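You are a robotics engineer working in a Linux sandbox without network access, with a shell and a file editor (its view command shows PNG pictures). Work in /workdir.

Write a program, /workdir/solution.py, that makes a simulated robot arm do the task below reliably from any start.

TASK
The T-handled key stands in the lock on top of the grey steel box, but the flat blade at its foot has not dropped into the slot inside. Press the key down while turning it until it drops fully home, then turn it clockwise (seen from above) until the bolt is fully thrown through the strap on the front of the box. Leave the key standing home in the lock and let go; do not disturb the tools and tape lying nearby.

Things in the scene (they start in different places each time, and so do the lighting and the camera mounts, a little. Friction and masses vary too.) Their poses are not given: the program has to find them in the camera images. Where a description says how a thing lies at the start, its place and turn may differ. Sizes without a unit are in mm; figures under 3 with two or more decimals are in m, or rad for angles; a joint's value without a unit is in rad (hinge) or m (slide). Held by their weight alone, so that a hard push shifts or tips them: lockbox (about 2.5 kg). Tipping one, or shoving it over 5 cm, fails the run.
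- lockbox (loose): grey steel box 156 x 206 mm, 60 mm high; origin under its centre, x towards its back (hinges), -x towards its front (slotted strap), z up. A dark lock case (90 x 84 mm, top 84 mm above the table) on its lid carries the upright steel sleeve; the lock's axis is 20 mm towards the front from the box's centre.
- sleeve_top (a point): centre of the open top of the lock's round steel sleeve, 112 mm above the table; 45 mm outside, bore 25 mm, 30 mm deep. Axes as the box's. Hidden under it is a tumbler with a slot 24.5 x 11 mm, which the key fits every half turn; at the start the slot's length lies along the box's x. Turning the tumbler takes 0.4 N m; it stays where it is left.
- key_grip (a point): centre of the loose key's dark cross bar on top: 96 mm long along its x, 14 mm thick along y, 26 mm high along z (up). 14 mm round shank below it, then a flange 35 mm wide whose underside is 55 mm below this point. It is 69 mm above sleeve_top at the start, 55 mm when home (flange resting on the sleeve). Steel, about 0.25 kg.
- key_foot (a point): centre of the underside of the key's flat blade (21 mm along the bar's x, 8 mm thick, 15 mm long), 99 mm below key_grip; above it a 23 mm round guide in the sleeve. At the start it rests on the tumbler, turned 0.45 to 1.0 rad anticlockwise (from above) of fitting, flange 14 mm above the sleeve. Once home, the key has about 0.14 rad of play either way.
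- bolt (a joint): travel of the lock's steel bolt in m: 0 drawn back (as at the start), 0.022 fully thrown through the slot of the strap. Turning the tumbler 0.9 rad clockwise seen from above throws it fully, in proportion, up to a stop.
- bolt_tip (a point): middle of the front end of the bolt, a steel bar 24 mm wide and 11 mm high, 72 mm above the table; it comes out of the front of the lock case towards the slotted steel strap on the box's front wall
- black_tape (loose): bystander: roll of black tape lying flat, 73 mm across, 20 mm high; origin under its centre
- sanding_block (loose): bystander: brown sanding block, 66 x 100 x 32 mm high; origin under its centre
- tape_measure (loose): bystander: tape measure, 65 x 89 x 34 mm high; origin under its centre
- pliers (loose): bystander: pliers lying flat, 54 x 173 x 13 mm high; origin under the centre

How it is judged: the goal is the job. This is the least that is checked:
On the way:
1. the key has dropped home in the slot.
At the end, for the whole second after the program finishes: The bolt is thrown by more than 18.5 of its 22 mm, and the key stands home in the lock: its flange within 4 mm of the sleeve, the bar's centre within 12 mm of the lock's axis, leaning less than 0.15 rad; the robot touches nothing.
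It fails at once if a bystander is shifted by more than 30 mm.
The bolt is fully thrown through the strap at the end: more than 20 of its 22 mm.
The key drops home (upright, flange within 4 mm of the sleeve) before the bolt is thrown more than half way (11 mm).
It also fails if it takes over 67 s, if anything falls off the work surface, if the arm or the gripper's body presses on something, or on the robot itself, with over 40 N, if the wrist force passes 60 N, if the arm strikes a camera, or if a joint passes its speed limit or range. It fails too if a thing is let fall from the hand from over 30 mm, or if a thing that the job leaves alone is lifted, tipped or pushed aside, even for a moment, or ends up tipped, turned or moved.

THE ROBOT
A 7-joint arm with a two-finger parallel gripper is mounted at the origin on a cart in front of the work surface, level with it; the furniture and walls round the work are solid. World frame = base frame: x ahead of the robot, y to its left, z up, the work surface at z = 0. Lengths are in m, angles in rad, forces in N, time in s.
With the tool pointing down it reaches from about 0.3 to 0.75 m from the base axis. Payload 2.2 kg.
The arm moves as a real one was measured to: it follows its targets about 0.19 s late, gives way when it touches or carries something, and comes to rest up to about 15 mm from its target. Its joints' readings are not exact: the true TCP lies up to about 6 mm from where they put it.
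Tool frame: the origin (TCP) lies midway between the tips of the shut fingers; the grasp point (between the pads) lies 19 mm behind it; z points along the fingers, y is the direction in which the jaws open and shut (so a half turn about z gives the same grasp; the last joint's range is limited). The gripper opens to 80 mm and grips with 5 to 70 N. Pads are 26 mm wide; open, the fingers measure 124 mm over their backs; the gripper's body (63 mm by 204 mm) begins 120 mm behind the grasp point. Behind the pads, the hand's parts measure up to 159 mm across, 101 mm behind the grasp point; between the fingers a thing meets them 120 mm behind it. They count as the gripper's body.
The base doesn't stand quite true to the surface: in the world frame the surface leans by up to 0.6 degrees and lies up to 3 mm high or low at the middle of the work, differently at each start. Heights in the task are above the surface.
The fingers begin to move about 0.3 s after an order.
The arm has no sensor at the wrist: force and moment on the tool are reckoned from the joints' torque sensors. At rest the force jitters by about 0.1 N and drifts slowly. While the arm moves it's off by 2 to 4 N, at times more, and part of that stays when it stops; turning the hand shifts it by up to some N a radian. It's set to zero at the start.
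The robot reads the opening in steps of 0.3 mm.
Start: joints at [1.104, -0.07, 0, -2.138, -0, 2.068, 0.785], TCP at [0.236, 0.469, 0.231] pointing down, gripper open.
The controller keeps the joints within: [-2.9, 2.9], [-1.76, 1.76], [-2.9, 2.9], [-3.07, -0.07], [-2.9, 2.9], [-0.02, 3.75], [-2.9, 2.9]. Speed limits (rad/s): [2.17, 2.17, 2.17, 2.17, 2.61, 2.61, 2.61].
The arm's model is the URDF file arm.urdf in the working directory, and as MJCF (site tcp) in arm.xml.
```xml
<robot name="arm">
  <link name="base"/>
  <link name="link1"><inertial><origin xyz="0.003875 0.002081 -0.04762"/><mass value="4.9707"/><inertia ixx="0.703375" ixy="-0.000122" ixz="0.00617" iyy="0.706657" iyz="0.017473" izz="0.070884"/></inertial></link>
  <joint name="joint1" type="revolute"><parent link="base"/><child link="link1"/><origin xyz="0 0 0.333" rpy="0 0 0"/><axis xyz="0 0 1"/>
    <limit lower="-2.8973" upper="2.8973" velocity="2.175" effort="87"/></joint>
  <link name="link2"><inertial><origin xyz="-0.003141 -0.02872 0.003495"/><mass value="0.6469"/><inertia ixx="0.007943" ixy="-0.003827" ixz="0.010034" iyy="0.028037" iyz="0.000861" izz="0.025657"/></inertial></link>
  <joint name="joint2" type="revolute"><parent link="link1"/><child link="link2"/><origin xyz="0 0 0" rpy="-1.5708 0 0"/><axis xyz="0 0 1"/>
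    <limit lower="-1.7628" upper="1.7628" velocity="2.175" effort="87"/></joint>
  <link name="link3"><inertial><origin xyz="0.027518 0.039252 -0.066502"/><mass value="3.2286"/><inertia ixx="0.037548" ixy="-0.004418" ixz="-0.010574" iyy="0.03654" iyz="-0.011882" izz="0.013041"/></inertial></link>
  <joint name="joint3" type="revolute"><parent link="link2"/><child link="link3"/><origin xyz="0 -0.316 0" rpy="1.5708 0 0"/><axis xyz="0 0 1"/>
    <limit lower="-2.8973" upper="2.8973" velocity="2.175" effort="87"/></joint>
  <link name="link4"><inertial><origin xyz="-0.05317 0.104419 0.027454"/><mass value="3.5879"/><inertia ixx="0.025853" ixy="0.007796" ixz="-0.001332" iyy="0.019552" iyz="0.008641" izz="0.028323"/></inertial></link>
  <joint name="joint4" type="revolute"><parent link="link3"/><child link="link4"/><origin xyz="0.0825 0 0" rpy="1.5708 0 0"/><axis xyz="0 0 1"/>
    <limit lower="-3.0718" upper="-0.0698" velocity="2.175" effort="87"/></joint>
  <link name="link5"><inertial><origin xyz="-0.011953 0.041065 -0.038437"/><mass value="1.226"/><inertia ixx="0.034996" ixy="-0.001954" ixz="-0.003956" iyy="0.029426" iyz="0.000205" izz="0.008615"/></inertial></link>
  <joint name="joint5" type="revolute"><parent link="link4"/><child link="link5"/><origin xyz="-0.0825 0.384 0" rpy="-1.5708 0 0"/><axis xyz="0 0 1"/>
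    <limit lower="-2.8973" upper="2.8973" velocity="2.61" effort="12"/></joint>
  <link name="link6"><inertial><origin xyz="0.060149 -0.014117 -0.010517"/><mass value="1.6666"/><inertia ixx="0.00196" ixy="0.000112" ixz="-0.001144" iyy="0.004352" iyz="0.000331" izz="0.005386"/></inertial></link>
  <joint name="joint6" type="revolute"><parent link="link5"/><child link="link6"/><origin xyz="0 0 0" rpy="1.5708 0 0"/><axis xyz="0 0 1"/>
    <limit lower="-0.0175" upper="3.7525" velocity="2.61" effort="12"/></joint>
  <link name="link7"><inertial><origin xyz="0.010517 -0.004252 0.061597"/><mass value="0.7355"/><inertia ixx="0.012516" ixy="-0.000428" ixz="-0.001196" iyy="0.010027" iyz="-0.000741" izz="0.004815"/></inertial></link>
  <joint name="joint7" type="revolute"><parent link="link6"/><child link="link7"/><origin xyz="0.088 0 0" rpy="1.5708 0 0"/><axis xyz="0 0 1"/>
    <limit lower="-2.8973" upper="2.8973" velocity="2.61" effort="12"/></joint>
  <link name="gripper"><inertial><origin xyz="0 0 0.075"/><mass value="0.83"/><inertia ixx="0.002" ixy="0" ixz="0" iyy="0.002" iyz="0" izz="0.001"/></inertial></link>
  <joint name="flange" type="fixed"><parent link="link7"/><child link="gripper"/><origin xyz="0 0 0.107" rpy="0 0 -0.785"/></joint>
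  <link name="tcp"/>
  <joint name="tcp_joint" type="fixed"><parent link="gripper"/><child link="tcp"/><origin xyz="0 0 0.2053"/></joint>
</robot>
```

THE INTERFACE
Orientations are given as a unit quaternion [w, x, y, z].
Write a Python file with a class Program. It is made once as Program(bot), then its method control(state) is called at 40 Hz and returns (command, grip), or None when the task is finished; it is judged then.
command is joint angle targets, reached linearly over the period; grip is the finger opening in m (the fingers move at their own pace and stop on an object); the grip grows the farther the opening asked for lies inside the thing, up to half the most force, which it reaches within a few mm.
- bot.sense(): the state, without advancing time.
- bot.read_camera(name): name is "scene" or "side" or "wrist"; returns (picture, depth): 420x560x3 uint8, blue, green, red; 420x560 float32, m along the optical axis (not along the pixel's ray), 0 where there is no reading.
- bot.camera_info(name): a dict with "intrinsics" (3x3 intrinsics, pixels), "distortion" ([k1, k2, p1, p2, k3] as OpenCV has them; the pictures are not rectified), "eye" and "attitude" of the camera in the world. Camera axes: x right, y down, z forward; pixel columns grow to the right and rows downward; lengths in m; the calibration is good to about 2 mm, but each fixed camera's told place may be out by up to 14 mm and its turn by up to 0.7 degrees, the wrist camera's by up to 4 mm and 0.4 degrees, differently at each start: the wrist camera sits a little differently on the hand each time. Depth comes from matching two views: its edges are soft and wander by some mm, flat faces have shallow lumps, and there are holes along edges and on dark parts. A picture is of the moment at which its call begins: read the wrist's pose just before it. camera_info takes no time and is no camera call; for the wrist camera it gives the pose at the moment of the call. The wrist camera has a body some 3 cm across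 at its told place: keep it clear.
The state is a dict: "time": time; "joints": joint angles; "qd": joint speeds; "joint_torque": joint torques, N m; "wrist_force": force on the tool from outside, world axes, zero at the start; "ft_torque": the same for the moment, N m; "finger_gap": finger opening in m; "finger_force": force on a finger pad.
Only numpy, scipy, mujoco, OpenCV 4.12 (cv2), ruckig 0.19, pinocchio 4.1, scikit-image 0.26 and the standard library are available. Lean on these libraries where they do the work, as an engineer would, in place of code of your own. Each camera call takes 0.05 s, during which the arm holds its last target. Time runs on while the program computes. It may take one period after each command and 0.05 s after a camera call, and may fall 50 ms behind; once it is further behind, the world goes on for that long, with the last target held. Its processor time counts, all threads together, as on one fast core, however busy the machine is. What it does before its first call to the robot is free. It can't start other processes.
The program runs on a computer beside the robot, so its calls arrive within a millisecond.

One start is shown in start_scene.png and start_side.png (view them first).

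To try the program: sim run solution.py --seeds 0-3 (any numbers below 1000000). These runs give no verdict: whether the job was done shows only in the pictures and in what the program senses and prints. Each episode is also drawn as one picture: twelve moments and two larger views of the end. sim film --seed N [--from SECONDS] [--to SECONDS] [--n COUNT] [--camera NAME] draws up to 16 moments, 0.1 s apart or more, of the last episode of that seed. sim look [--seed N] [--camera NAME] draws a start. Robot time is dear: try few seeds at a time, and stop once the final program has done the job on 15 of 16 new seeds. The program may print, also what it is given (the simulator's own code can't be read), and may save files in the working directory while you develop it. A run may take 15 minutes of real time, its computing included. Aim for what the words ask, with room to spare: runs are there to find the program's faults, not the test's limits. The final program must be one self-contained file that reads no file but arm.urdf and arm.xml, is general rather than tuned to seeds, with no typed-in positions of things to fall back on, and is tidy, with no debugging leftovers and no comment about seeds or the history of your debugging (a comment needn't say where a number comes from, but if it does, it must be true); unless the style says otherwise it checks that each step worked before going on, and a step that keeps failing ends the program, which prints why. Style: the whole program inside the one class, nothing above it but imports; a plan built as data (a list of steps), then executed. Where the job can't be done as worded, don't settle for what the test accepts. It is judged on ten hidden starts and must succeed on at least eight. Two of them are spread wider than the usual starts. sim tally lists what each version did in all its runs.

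View /workdir/start_scene.png

View /workdir/start_side.png

```bash
cd /workdir; ls -la; cat arm.xml; sim --help; sim run --help; nproc
```

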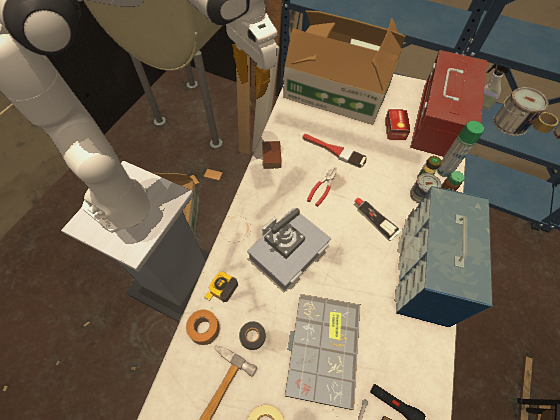

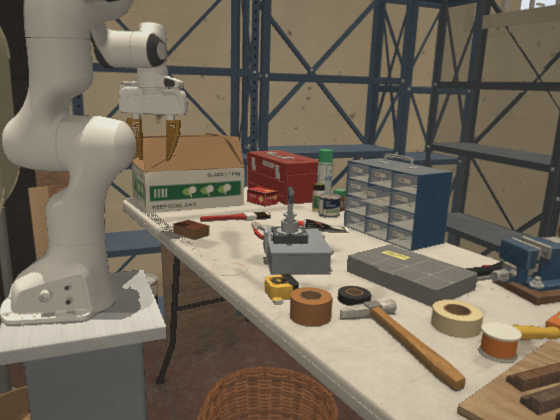

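```text
total 732
drwxr-xr-x  3 agent agent   4096 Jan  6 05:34 .
drwxr-xr-x 23 root  root    4096 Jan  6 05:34 ..
-rw-r--r--  1 agent agent   3568 Jan  1  1970 arm.urdf
-rw-r--r--  1 agent agent   2538 Jan  1  1970 arm.xml
drwxr-xr-x  2 agent agent   4096 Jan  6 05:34 pics
-rw-r--r--  1 agent agent 367367 Jan  1  1970 start_scene.png
-rw-r--r--  1 agent agent 360215 Jan  1  1970 start_side.png
<mujoco model="arm">
  <compiler angle="radian" eulerseq="XYZ"/>
  <worldbody>
    <body name="link1" pos="0 0 0.333" euler="0 0 0">
      <joint name="joint1" axis="0 0 1" range="-2.8973 2.8973" armature="0.254"/>
      <inertial pos="0.003875 0.002081 -0.04762" mass="4.9707" fullinertia="0.703375 0.706657 0.070884 -0.000122 0.00617 0.017473"/>
      <body name="link2" pos="0 0 0" euler="-1.5708 0 0">
        <joint name="joint2" axis="0 0 1" range="-1.7628 1.7628" armature="0.169"/>
        <inertial pos="-0.003141 -0.02872 0.003495" mass="0.6469" fullinertia="0.007943 0.028037 0.025657 -0.003827 0.010034 0.000861"/>
        <body name="link3" pos="0 -0.316 0" euler="1.5708 0 0">
          <joint name="joint3" axis="0 0 1" range="-2.8973 2.8973" armature="0.118"/>
          <inertial pos="0.027518 0.039252 -0.066502" mass="3.2286" fullinertia="0.037548 0.03654 0.013041 -0.004418 -0.010574 -0.011882"/>
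          <body name="link4" pos="0.0825 0 0" euler="1.5708 0 0">
            <joint name="joint4" axis="0 0 1" range="-3.0718 -0.0698" armature="0.106"/>
            <inertial pos="-0.05317 0.104419 0.027454" mass="3.5879" fullinertia="0.025853 0.019552 0.028323 0.007796 -0.001332 0.008641"/>
            <body name="link5" pos="-0.0825 0.384 0" euler="-1.5708 0 0">
              <joint name="joint5" axis="0 0 1" range="-2.8973 2.8973" armature="0.0643"/>
              <inertial pos="-0.011953 0.041065 -0.038437" mass="1.226" fullinertia="0.034996 0.029426 0.008615 -0.001954 -0.003956 0.000205"/>
              <body name="link6" pos="0 0 0" euler="1.5708 0 0">
                <joint name="joint6" axis="0 0 1" range="-0.0175 3.7525" armature="0.0464"/>
                <inertial pos="0.060149 -0.014117 -0.010517" mass="1.6666" fullinertia="0.00196 0.004352 0.005386 0.000112 -0.001144 0.000331"/>
                <body name="link7" pos="0.088 0 0" euler="1.5708 0 0">
                  <joint name="joint7" axis="0 0 1" range="-2.8973 2.8973" armature="0.0324"/>
                  <inertial pos="0.010517 -0.004252 0.061597" mass="0.7355" fullinertia="0.012516 0.010027 0.004815 -0.000428 -0.001196 -0.000741"/>
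                  <body name="gripper" pos="0 0 0.107" euler="0 0 -0.785">
                    <inertial pos="0 0 0.075" mass="0.83" diaginertia="0.002 0.002 0.001"/>
                    <site name="tcp" pos="0 0 0.2053"/>
                  </body>
                </body>
              </body>
            </body>
          </body>
        </body>
      </body>
    </body>
  </worldbody>
</mujoco>usage: sim [-h] {run,look,film,tally} ...

positional arguments:
  {run,look,film,tally}

options:
  -h, --help            show this help message and exit
usage: sim run [-h] [--seeds SEEDS] [--film] program

positional arguments:
  program

options:
  -h, --help     show this help message and exit
  --seeds SEEDS
  --film
4
```

```bash
cd /workdir; sim look --help; sim film --help; mkdir -p dev; cat > dev/cap.py <<'E'
import numpy as np, pickle, time, os
class Program:
    def __init__(s,bot):
        s.bot=bot
    def control(s,st):
        d={'st':st}
        for n in ('scene','side','wrist'):
            i=s.bot.camera_info(n); d[n]=(i,)+tuple(s.bot.read_camera(n))
        k=len([f for f in os.listdir('dev') if f.startswith('cap_')])
        pickle.dump(d,open('dev/cap_%d_%d.pkl'%(k,os.getpid()),'wb'))
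        print(st); print({n:d[n][0] for n in ('scene','side','wrist')})
        return None
E
time sim run dev/cap.py --seeds 0-3; ls dev pics
```

```text
usage: sim look [-h] [--seed SEED] [--camera CAMERA]

options:
  -h, --help       show this help message and exit
  --seed SEED
  --camera CAMERA
usage: sim film [-h] [--seed SEED] [--from START] [--to STOP] [--n N]
                [--camera CAMERA]

options:
  -h, --help       show this help message and exit
  --seed SEED
  --from START
  --to STOP
  --n N
  --camera CAMERA
seed 0: ran (1.45 s)
  peaks (forces smoothed over 0.04 s; joint_speed as a share of its limit): {'wrist_N': 0.03, 'joint_speed': 0.0}
  printed:
    {'time': 0.0, 'joints': array([ 1.10399353e+00, -7.14125016e-02,  1.21228817e-05, -2.14286204e+00,
           -3.18725795e-07,  2.06806613e+00,  7.85012067e-01]), 'qd': array([-9.55959297e-04, -7.06765778e-04, -9.04186805e-04,  5.12505262e-04,
            8.51596111e-04,  1.64220423e-03,  7.83153139e-05]), 'joint_torque': array([ -0.10167223, -28.01111662,  -0.13468743,  23.14387092,
             0.5510798 ,   2.52186086,   0.05931791]), 'wrist_force': array([0., 0., 0.]), 'ft_torque': array([-0.00239961, -0.00155216, -0.00360939]), 'finger_force': 0.0, 'finger_gap': 0.080367}
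    {'scene': {'intrinsics': array([[350.66834088,   0.        , 275.69650374],
           [  0.        , 350.66834088, 212.61457503],
           [  0.        ,   0.        ,   1.        ]]), 'distortion': array([-0.00073685,  0.        ,  0.        ,  0.        ,  0.        ]), 'eye': array([ 0.70496099, -0.32912489,  0.99425236]), 'attitude': array([-0.26523142,  0.93864067,  0.21014856, -0.06666008])}, 'side': {'intrinsics': array([[484.10516572,   0.        , 271.38189218],
           [  0.        , 484.10516572, 214.46894729],
           [  0.        ,   0.        ,   1.        ]]), 'distortion': array([-0.01484864,  0.        ,  0.        ,  0.        ,  0.        ]), 'eye': array([-0.00109455, -1.03145509,  0.45018337]), 'attitude': array([-0.60440828,  0.77172507, -0.16507356,  0.10900355])}, 'wrist': {'intrinsics': array([[297.31786187,   0.        , 277.61848428],
           [  0.        , 297.31786187, 208.01418378],
           [  0.        ,   0.        ,   1.        ]]), 'distortion': array([0.02031719, 0.        , 0.        , 0.        , 0.        ]), 'eye': array([0.28639266, 0.52309206, 0.41445073]), 'attitude': array([ 0.12137263,  0.96540455, -0.22895911, -0.02899087])}}
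seed 1: ran (1.45 s)
  peaks (forces smoothed over 0.04 s; joint_speed as a share of its limit): {'wrist_N': 0.03, 'joint_speed': 0.0}
  printed:
    {'time': 0.0, 'joints': array([ 1.10400136e+00, -7.13969444e-02,  1.35812530e-06, -2.14286332e+00,
            2.05299340e-06,  2.06808981e+00,  7.84996933e-01]), 'qd': array([-8.66727538e-04,  6.54030956e-05,  1.09007294e-03,  1.10192563e-03,
            3.48614877e-04,  5.38710442e-04,  6.84372725e-04]), 'joint_torque': array([ -0.23228867, -27.74475469,  -0.26277507,  23.23772289,
             0.57357258,   2.55201273,   0.05895783]), 'wrist_force': array([0., 0., 0.]), 'ft_torque': array([ 0.00356178, -0.0081492 ,  0.00241102]), 'finger_force': 0.0, 'finger_gap': 0.080367}
    {'scene': {'intrinsics': array([[350.66834088,   0.        , 275.69650374],
           [  0.        , 350.66834088, 212.61457503],
           [  0.        ,   0.        ,   1.        ]]), 'distortion': array([-0.00073685,  0.        ,  0.        ,  0.        ,  0.        ]), 'eye': array([ 0.73260395, -0.30232036,  0.98743648]), 'attitude': array([-0.25908904,  0.9426737 ,  0.20224901, -0.05774515])}, 'side': {'intrinsics': array([[484.10516572,   0.        , 271.38189218],
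           [  0.        , 484.10516572, 214.46894729],
           [  0.        ,   0.        ,   1.        ]]), 'distortion': array([-0.01484864,  0.        ,  0.        ,  0.        ,  0.        ]), 'eye': array([ 0.02061528, -1.02450767,  0.48259477]), 'attitude': array([-0.58634083,  0.78659843, -0.16111112,  0.10728723])}, 'wrist': {'intrinsics': array([[297.31786187,   0.        , 277.61848428],
           [  0.        , 297.31786187, 208.01418378],
           [  0.        ,   0.        ,   1.        ]]), 'distortion': array([0.02031719, 0.        , 0.        , 0.        , 0.        ]), 'eye': array([0.28639344, 0.52309466, 0.41445167]), 'attitude': array([ 0.12137218,  0.9654046 , -0.22895913, -0.02899075])}}
seed 2: ran (1.45 s)
  peaks (forces smoothed over 0.04 s; joint_speed as a share of its limit): {'wrist_N': 0.03, 'joint_speed': 0.0}
  printed:
    {'time': 0.0, 'joints': array([ 1.10401179e+00, -7.14070611e-02,  6.29942644e-06, -2.14286409e+00,
           -6.17256805e-06,  2.06809147e+00,  7.85001856e-01]), 'qd': array([ 0.00071869, -0.00022925,  0.0006126 , -0.00198856, -0.00014988,
            0.00036457,  0.0003001 ]), 'joint_torque': array([ -0.06914464, -28.06407237,  -0.12593691,  23.12857824,
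             0.55813512,   2.51886341,   0.03177028]), 'wrist_force': array([0., 0., 0.]), 'ft_torque': array([ 0.00089702,  0.00467983, -0.00254881]), 'finger_force': 0.0, 'finger_gap': 0.080367}
    {'scene': {'intrinsics': array([[350.66834088,   0.        , 275.69650374],
           [  0.        , 350.66834088, 212.61457503],
           [  0.        ,   0.        ,   1.        ]]), 'distortion': array([-0.00073685,  0.        ,  0.        ,  0.        ,  0.        ]), 'eye': array([ 0.69580903, -0.32432841,  0.99142012]), 'attitude': array([-0.26039383,  0.93860069,  0.21985058, -0.05375431])}, 'side': {'intrinsics': array([[484.10516572,   0.        , 271.38189218],
           [  0.        , 484.10516572, 214.46894729],
           [  0.        ,   0.        ,   1.        ]]), 'distortion': array([-0.01484864,  0.        ,  0.        ,  0.        ,  0.        ]), 'eye': array([ 0.02310032, -1.02815386,  0.46506131]), 'attitude': array([-0.60695865,  0.77155918, -0.15469688,  0.11120477])}, 'wrist': {'intrinsics': array([[297.31786187,   0.        , 277.61848428],
           [  0.        , 297.31786187, 208.01418378],
           [  0.        ,   0.        ,   1.        ]]), 'distortion': array([0.02031719, 0.        , 0.        , 0.        , 0.        ]), 'eye': array([0.28638952, 0.52308984, 0.4144551 ]), 'attitude': array([ 0.12137304,  0.96540449, -0.22895914, -0.02899089])}}
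seed 3: ran (1.45 s)
  peaks (forces smoothed over 0.04 s; joint_speed as a share of its limit): {'wrist_N': 0.04, 'joint_speed': 0.0}
  printed:
    {'time': 0.0, 'joints': array([ 1.10400447e+00, -7.14093371e-02, -1.41485235e-06, -2.14286566e+00,
            1.25999399e-05,  2.06808157e+00,  7.85004167e-01]), 'qd': array([ 2.79620873e-04,  4.96734924e-04,  4.85841063e-04,  1.39273688e-04,
            5.55102211e-04, -5.07388989e-04, -1.57250080e-05]), 'joint_torque': array([  0.2103293 , -28.05386848,   0.15608916,  23.10430529,
             0.56352603,   2.53328861,   0.06354489]), 'wrist_force': array([0., 0., 0.]), 'ft_torque': array([-0.00237052, -0.00329545, -0.00503932]), 'finger_force': 0.0, 'finger_gap': 0.080367}
    {'scene': {'intrinsics': array([[350.66834088,   0.        , 275.69650374],
           [  0.        , 350.66834088, 212.61457503],
           [  0.        ,   0.        ,   1.        ]]), 'distortion': array([-0.00073685,  0.        ,  0.        ,  0.        ,  0.        ]), 'eye': array([ 0.69980016, -0.30683002,  0.9982592 ]), 'attitude': array([-0.26132128,  0.93654311,  0.22796854, -0.05126921])}, 'side': {'intrinsics': array([[484.10516572,   0.        , 271.38189218],
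           [  0.        , 484.10516572, 214.46894729],
           [  0.        ,   0.        ,   1.        ]]), 'distortion': array([-0.01484864,  0.        ,  0.        ,  0.        ,  0.        ]), 'eye': array([-0.00636803, -1.02512355,  0.46212717]), 'attitude': array([-0.59036309,  0.78340674, -0.14160138,  0.13302011])}, 'wrist': {'intrinsics': array([[297.31786187,   0.        , 277.61848428],
           [  0.        , 297.31786187, 208.01418378],
           [  0.        ,   0.        ,   1.        ]]), 'distortion': array([0.02031719, 0.        , 0.        , 0.        , 0.        ]), 'eye': array([0.28639137, 0.52309087, 0.41445234]), 'attitude': array([ 0.1213729 ,  0.96540453, -0.22895902, -0.02899093])}}
4 run
dev:
cap.py
cap_0_922.pkl
cap_1_924.pkl
cap_2_920.pkl
cap_3_923.pkl

pics:

real	0m8.469s
user	0m0.031s
sys	0m0.004s
```

```bash
cd /workdir; ls -R . | head -30; cat > dev/v.py <<'E'
import numpy as np, pickle, glob, cv2
from scipy.spatial.transform import Rotation as R
def cloud(info,dep):
    K=info['intrinsics']; v,u=np.mgrid[:420,:560]
    p=cv2.undistortPoints(np.stack([u,v],-1).reshape(-1,1,2).astype(np.float32),K,info['distortion']).reshape(420,560,2)
    P=np.dstack([p,np.ones((420,560))])*dep[...,None]
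    return P@R.from_quat(np.roll(info['attitude'],-1)).as_matrix().T+info['eye']
def hmap(P,ok,img):
    P=P[ok];c=img[ok]
    i=((0.9-P[:,0])/0.003).astype(int); j=((0.45-P[:,1])/0.003).astype(int)
    m=(i>=0)&(i<240)&(j>=0)&(j<300)&(P[:,2]<.3)
    H=np.full((240,300),-.02); np.maximum.at(H,(i[m],j[m]),P[m,2])
    return cv2.applyColorMap(np.clip((H+.02)/.24*255,0,255).astype(np.uint8),cv2.COLORMAP_TURBO)
if __name__=='__main__':
  rows=[]
  for f in sorted(glob.glob('dev/cap_*.pkl')):
    d=pickle.load(open(f,'rb'))
    r=[d['scene'][1]]
    for n in('scene','side'):
        i,im,dep=d[n]; r.append(cv2.resize(hmap(cloud(i,dep),dep>0,im),(525,420),interpolation=0))
    rows.append(np.hstack(r))
  cv2.imwrite('dev/o.png',np.vstack(rows)); cv2.imwrite('dev/w.png',d['wrist'][1])
E
python3 dev/v.py
```

View /workdir/dev/o.png

View /workdir/dev/w.png

```text
.:
arm.urdf
arm.xml
dev
pics
start_scene.png
start_side.png

./dev:
cap.py
cap_0_922.pkl
cap_1_924.pkl
cap_2_920.pkl
cap_3_923.pkl

./pics:
```

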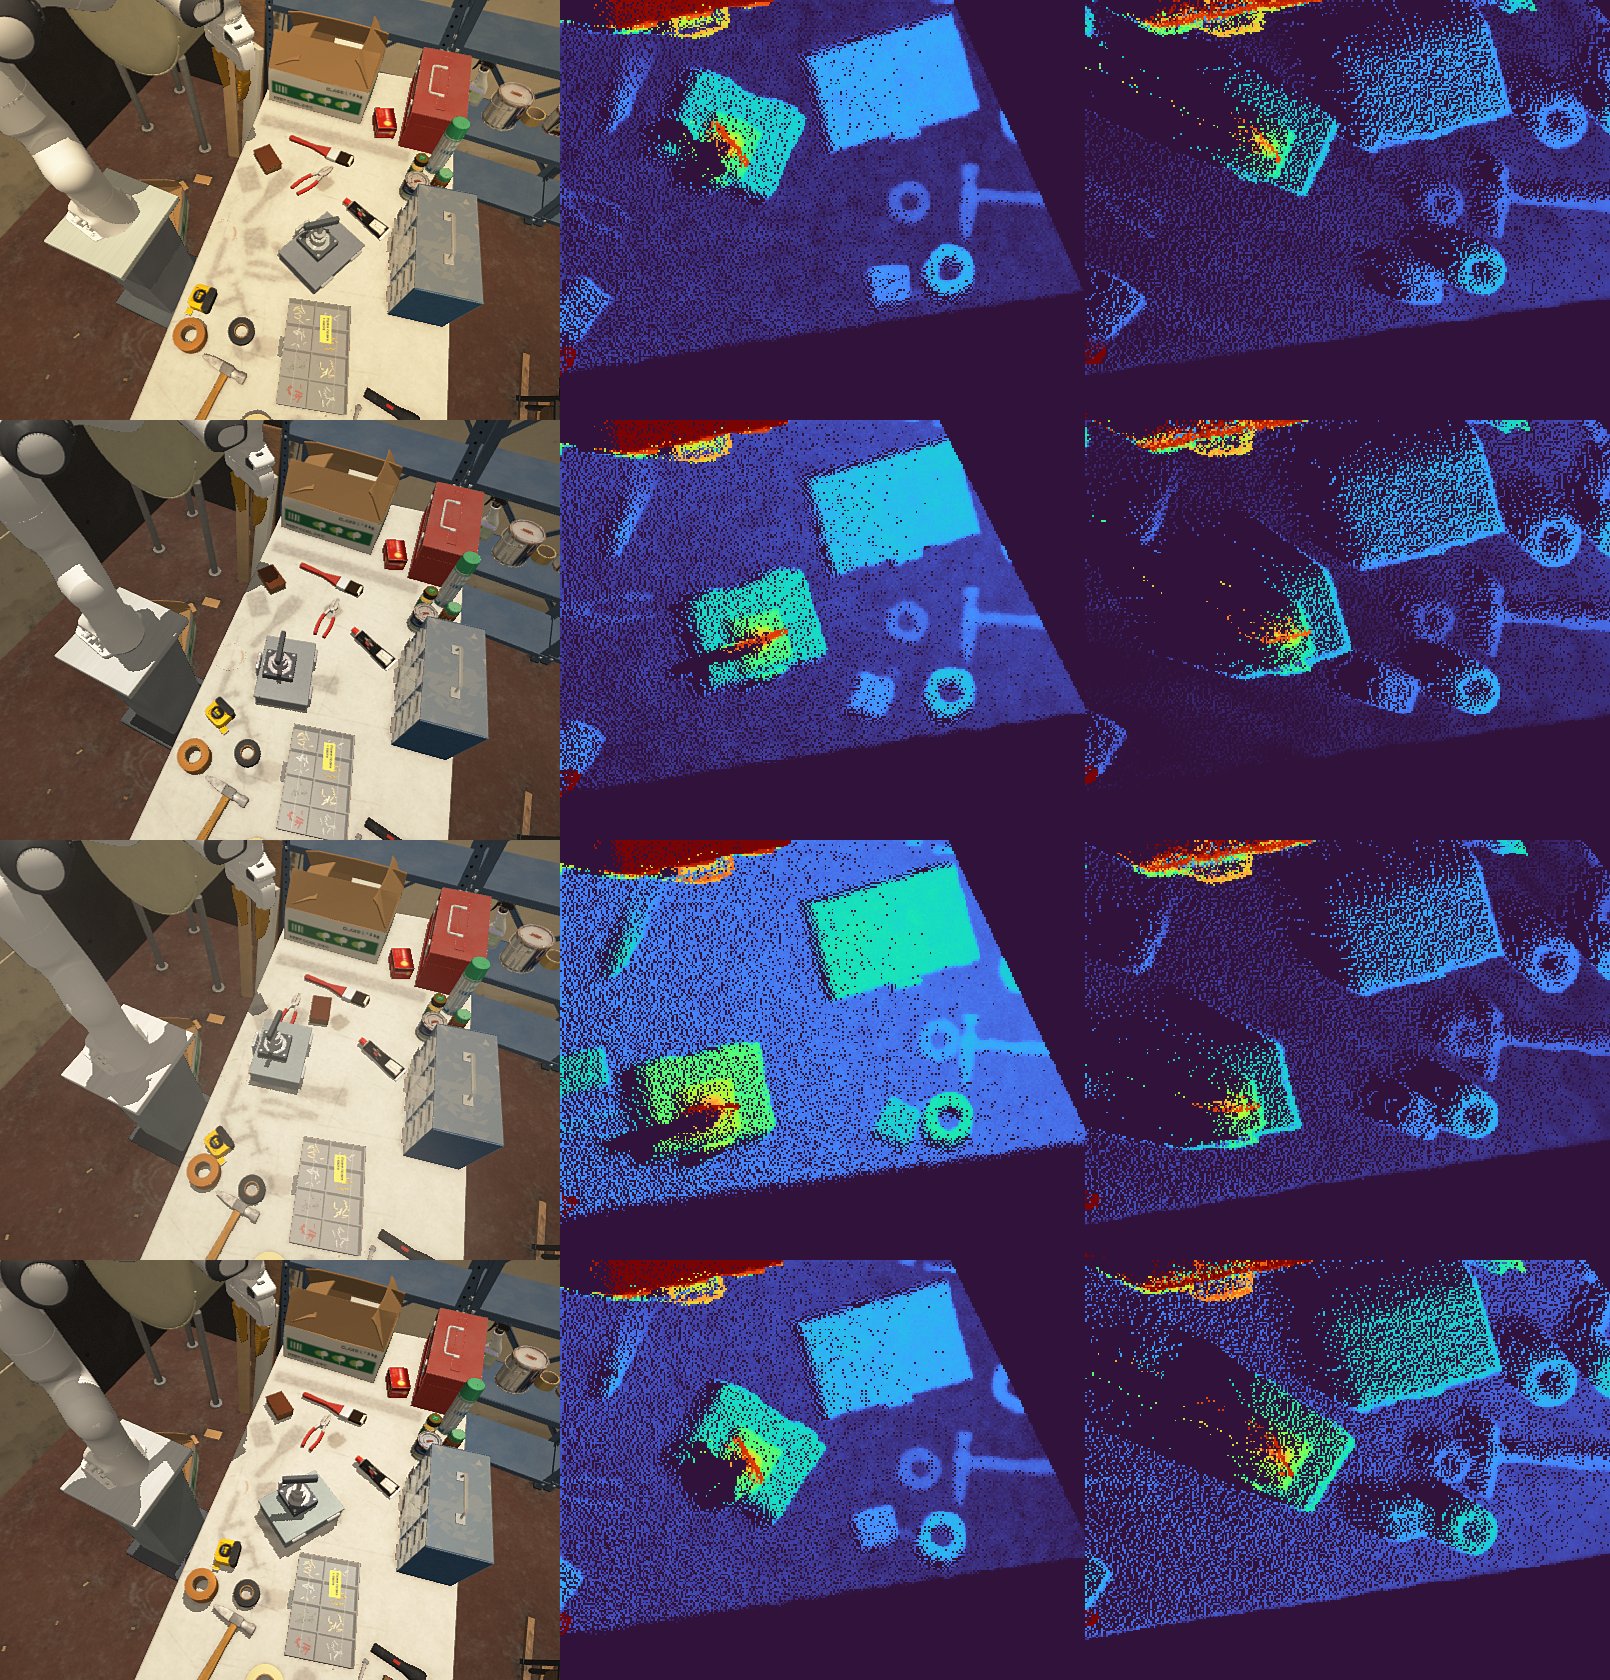

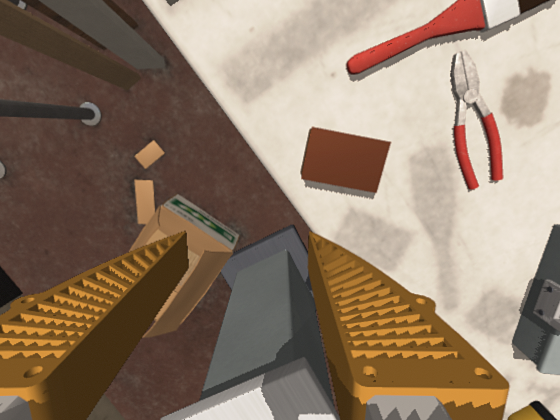

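```bash
cd /workdir; cat > dev/ex.py <<'E'
import numpy as np, pickle, os, cv2, mujoco
from scipy import ndimage
from scipy.spatial.transform import Rotation as R
class Program:
    def __init__(s,bot):
        s.m=mujoco.MjModel.from_xml_path('arm.xml'); s.d=mujoco.MjData(s.m)
        s.bot=bot; s.g=s.run(); s.log=[]; s.shots=[]; s.grip=.08
    def fk(s,q):
        s.d.qpos[:]=q; mujoco.mj_kinematics(s.m,s.d); mujoco.mj_comPos(s.m,s.d)
        return s.d.site_xpos[0].copy(), s.d.site_xmat[0].reshape(3,3).copy()
    def ik(s,p,yaw,q):
        T=R.from_euler('xz',[np.pi,yaw]).as_matrix(); q=q.copy(); J=np.zeros((6,7))
        for _ in range(50):
            a,B=s.fk(q); e=np.r_[p-a,R.from_matrix(T@B.T).as_rotvec()]
            if abs(e).max()<1e-6: break
            mujoco.mj_jacSite(s.m,s.d,J[:3],J[3:],0); J[:,2]=0
            dq=np.linalg.lstsq(J,e,rcond=None)[0]; q+=dq*min(1,.3/abs(dq).max())
        return q
    def shot(s,n):
        st=s.bot.sense(); i=s.bot.camera_info(n); im,dep=s.bot.read_camera(n)
        s.shots.append((n,st,i,im,dep)); return i,im,dep
    def move(s,q,T):
        q0=s.q.copy()
        for t in np.linspace(0,1,int(T*40)):
            s.q=q0+(q-q0)*t**3*(10-15*t+6*t*t); yield
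    def wait(s,T):
        for _ in range(int(T*40)): yield
    def run(s):
        s.q=s.st['joints'].copy()
        i,im,dep=s.shot('scene'); s.shot('wrist')
        K=i['intrinsics']; v,u=np.mgrid[:420,:560]
        P=np.dstack([(u-K[0,2])/K[0,0],(v-K[1,2])/K[0,0],np.ones((420,560))])*dep[...,None]
        P=(P@R.from_quat(np.roll(i['attitude'],-1)).as_matrix().T+i['eye'])[dep>0]
        P=P[(P[:,0]>.3)&(P[:,0]<.75)&(abs(P[:,1])<.3)&(P[:,2]>-.06)]
        z0=np.median(P[:,2]); B=P[(P[:,2]-z0>.17)&(P[:,2]-z0<.22)]
        c=np.median(B[:,:2],0); B=B[np.linalg.norm(B[:,:2]-c,axis=1)<.06]
        w,V=np.linalg.eigh(np.cov(B[:,:2].T)); yaw=np.arctan2(V[1,1],V[0,1])
        yaw=(yaw+.8)%np.pi-.8
        print(z0,c,yaw)
        for z,dy,T in ((.30,0,2.5),(.25,0,1),(.215,0,1),(.215,-1.57,2)):
            q=s.ik(np.r_[c,z],yaw+dy,s.q); yield from s.move(q,T); yield from s.wait(.8)
            print(q.round(2),(s.st['joints']-q).round(4),(s.fk(s.st['joints'])[0]-np.r_[c,z]).round(4),s.st['wrist_force'].round(1),s.st['ft_torque'].round(2))
            s.shot('wrist')
        s.grip=0.014; yield from s.wait(1.5); s.shot('wrist')
        s.grip=0.0; yield from s.wait(.8); s.shot('wrist')
        pickle.dump((s.shots,s.log),open('dev/ex_%d.pkl'%(c[0]*1000),'wb'))
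    def control(s,st):
        s.st=st
        try: next(s.g)
        except StopIteration: return None
        s.log.append((st,s.q.copy(),s.grip))
        return s.q,s.grip
E
sim run dev/ex.py --seeds 0-2
cat > dev/v2.py <<'E'
from v import *
for k,f in enumerate(sorted(glob.glob('dev/ex_*.pkl'))):
    sh,log=pickle.load(open(f,'rb')); a=[];b=[]
    for n,st,i,im,dep in sh[2:]:
        z=cloud(i,dep)[...,2]
        c=cv2.applyColorMap(np.clip((z+.02)/.32*255,0,255).astype(np.uint8),cv2.COLORMAP_TURBO); c[dep==0]=0
        a.append(im);b.append(c)
    cv2.imwrite('dev/e%d.png'%k,np.vstack([np.hstack(a[:3]),np.hstack(b[:3]),np.hstack(a[3:]),np.hstack(b[3:])]))
E
python3 dev/v2.py
```

View /workdir/dev/e1.png

```text
seed 0: ran (13.7 s)
  peaks (forces smoothed over 0.04 s; joint_speed as a share of its limit): {'wrist_N': 0.66, 'joint_speed': 0.56}
  printed:
    0.01796653485339611 [0.44297834 0.18084141] 1.6530464533415425
    [ 0.39 -0.25  0.   -2.16 -0.    1.9  -0.48] [ 0.0121  0.0145 -0.0098  0.0009  0.      0.0216  0.0154] [ 0.0055  0.0037 -0.0046] [-2.4  0.4 -0.9] [-0.01  0.35  0.01]
    [ 0.39 -0.23  0.   -2.26 -0.    2.03 -0.48] [ 0.0121 -0.0017 -0.0098 -0.0007  0.     -0.0164  0.0154] [-0.0054 -0.0007 -0.0009] [-4.1 -0.3  0.3] [-0.05  0.62  0.06]
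    [ 0.39 -0.19  0.   -2.32 -0.    2.12 -0.48] [ 0.0121 -0.0031 -0.0098 -0.0006  0.     -0.0174  0.0154] [-0.0055 -0.0007 -0.0003] [-3.2  0.9  0.3] [ 0.1   0.49 -0.01]
    [ 0.39 -0.19  0.   -2.32 -0.    2.12  1.09] [ 0.0107 -0.0031 -0.0098 -0.0006  0.     -0.0173 -0.0104] [-0.0052 -0.0013 -0.0003] [ 3.3 -3.3  0.4] [-0.5  -0.58 -0.17]
seed 1: ran (13.7 s)
  peaks (forces smoothed over 0.04 s; joint_speed as a share of its limit): {'wrist_N': 0.87, 'joint_speed': 0.56}
  printed:
    -0.008572277002267814 [0.6539113  0.15478873] 0.6724554394419866
    [ 0.23  0.37  0.   -1.37 -0.    1.74  0.34] [ 0.0089 -0.0231 -0.0112 -0.0467  0.      0.0348  0.0118] [-0.0021 -0.0017 -0.0039] [-2.3  1.4 -0.6] [0.03 0.17 0.18]
    [ 0.23  0.38  0.   -1.49 -0.    1.87  0.34] [ 0.0089  0.0026 -0.0112  0.0023  0.     -0.0168  0.0118] [-0.0043 -0.0024 -0.0021] [-1.2  0.   0.5] [ 0.04 -0.02  0.04]
    [ 0.23  0.39  0.   -1.56 -0.    1.95  0.34] [ 0.0089 -0.0013 -0.0112 -0.001   0.     -0.0169  0.0118] [-0.005  -0.0027 -0.001 ] [-1.2  0.7  0.4] [ 0.06 -0.02  0.1 ]
    [ 0.23  0.39  0.   -1.56 -0.    1.95  1.91] [ 0.0089 -0.0013 -0.0112 -0.0013  0.     -0.0169 -0.0121] [-0.0051 -0.0027 -0.0012] [-5.2  3.3  1.2] [ 0.11  0.02 -0.3 ]
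seed 2: ran (13.7 s)
  peaks (forces smoothed over 0.04 s; joint_speed as a share of its limit): {'wrist_N': 0.79, 'joint_speed': 0.56}
  printed:
    -0.003477681604217464 [0.55692968 0.12474363] 0.5356375501636887
    [ 0.22  0.03  0.   -1.84 -0.    1.87  0.47] [ 0.0117 -0.0195 -0.0116 -0.0388  0.      0.0339  0.0122] [-0.0023 -0.0004 -0.0045] [ 0.4 -1.4  0.2] [ 0.06  0.04 -0.01]
    [ 0.22  0.05  0.   -1.94 -0.    1.99  0.47] [ 0.0117  0.001  -0.0116  0.0008  0.     -0.0171  0.0122] [-0.005  -0.0011 -0.0016] [ 0.6 -0.5  1.8] [-0.09 -0.04  0.03]
    [ 0.22  0.08  0.   -2.   -0.    2.08  0.47] [ 0.0117 -0.0018 -0.0116 -0.0005  0.     -0.0177  0.0122] [-0.0054 -0.0012 -0.0008] [-0.5 -1.9 -0.2] [ 0.12 -0.04 -0.09]
    [ 0.22  0.08  0.   -2.   -0.    2.08  2.04] [ 0.0117 -0.0018 -0.0116 -0.0007  0.     -0.0177 -0.0111] [-0.0055 -0.0012 -0.0009] [-2.8 -1.6  0.5] [ 0.18 -0.18  0.02]
seed 0 drawn, picture: /workdir/pics/film_7_0.png
seed 1 drawn, picture: /workdir/pics/film_7_1.png
seed 2 drawn, picture: /workdir/pics/film_7_2.png
3 run
```

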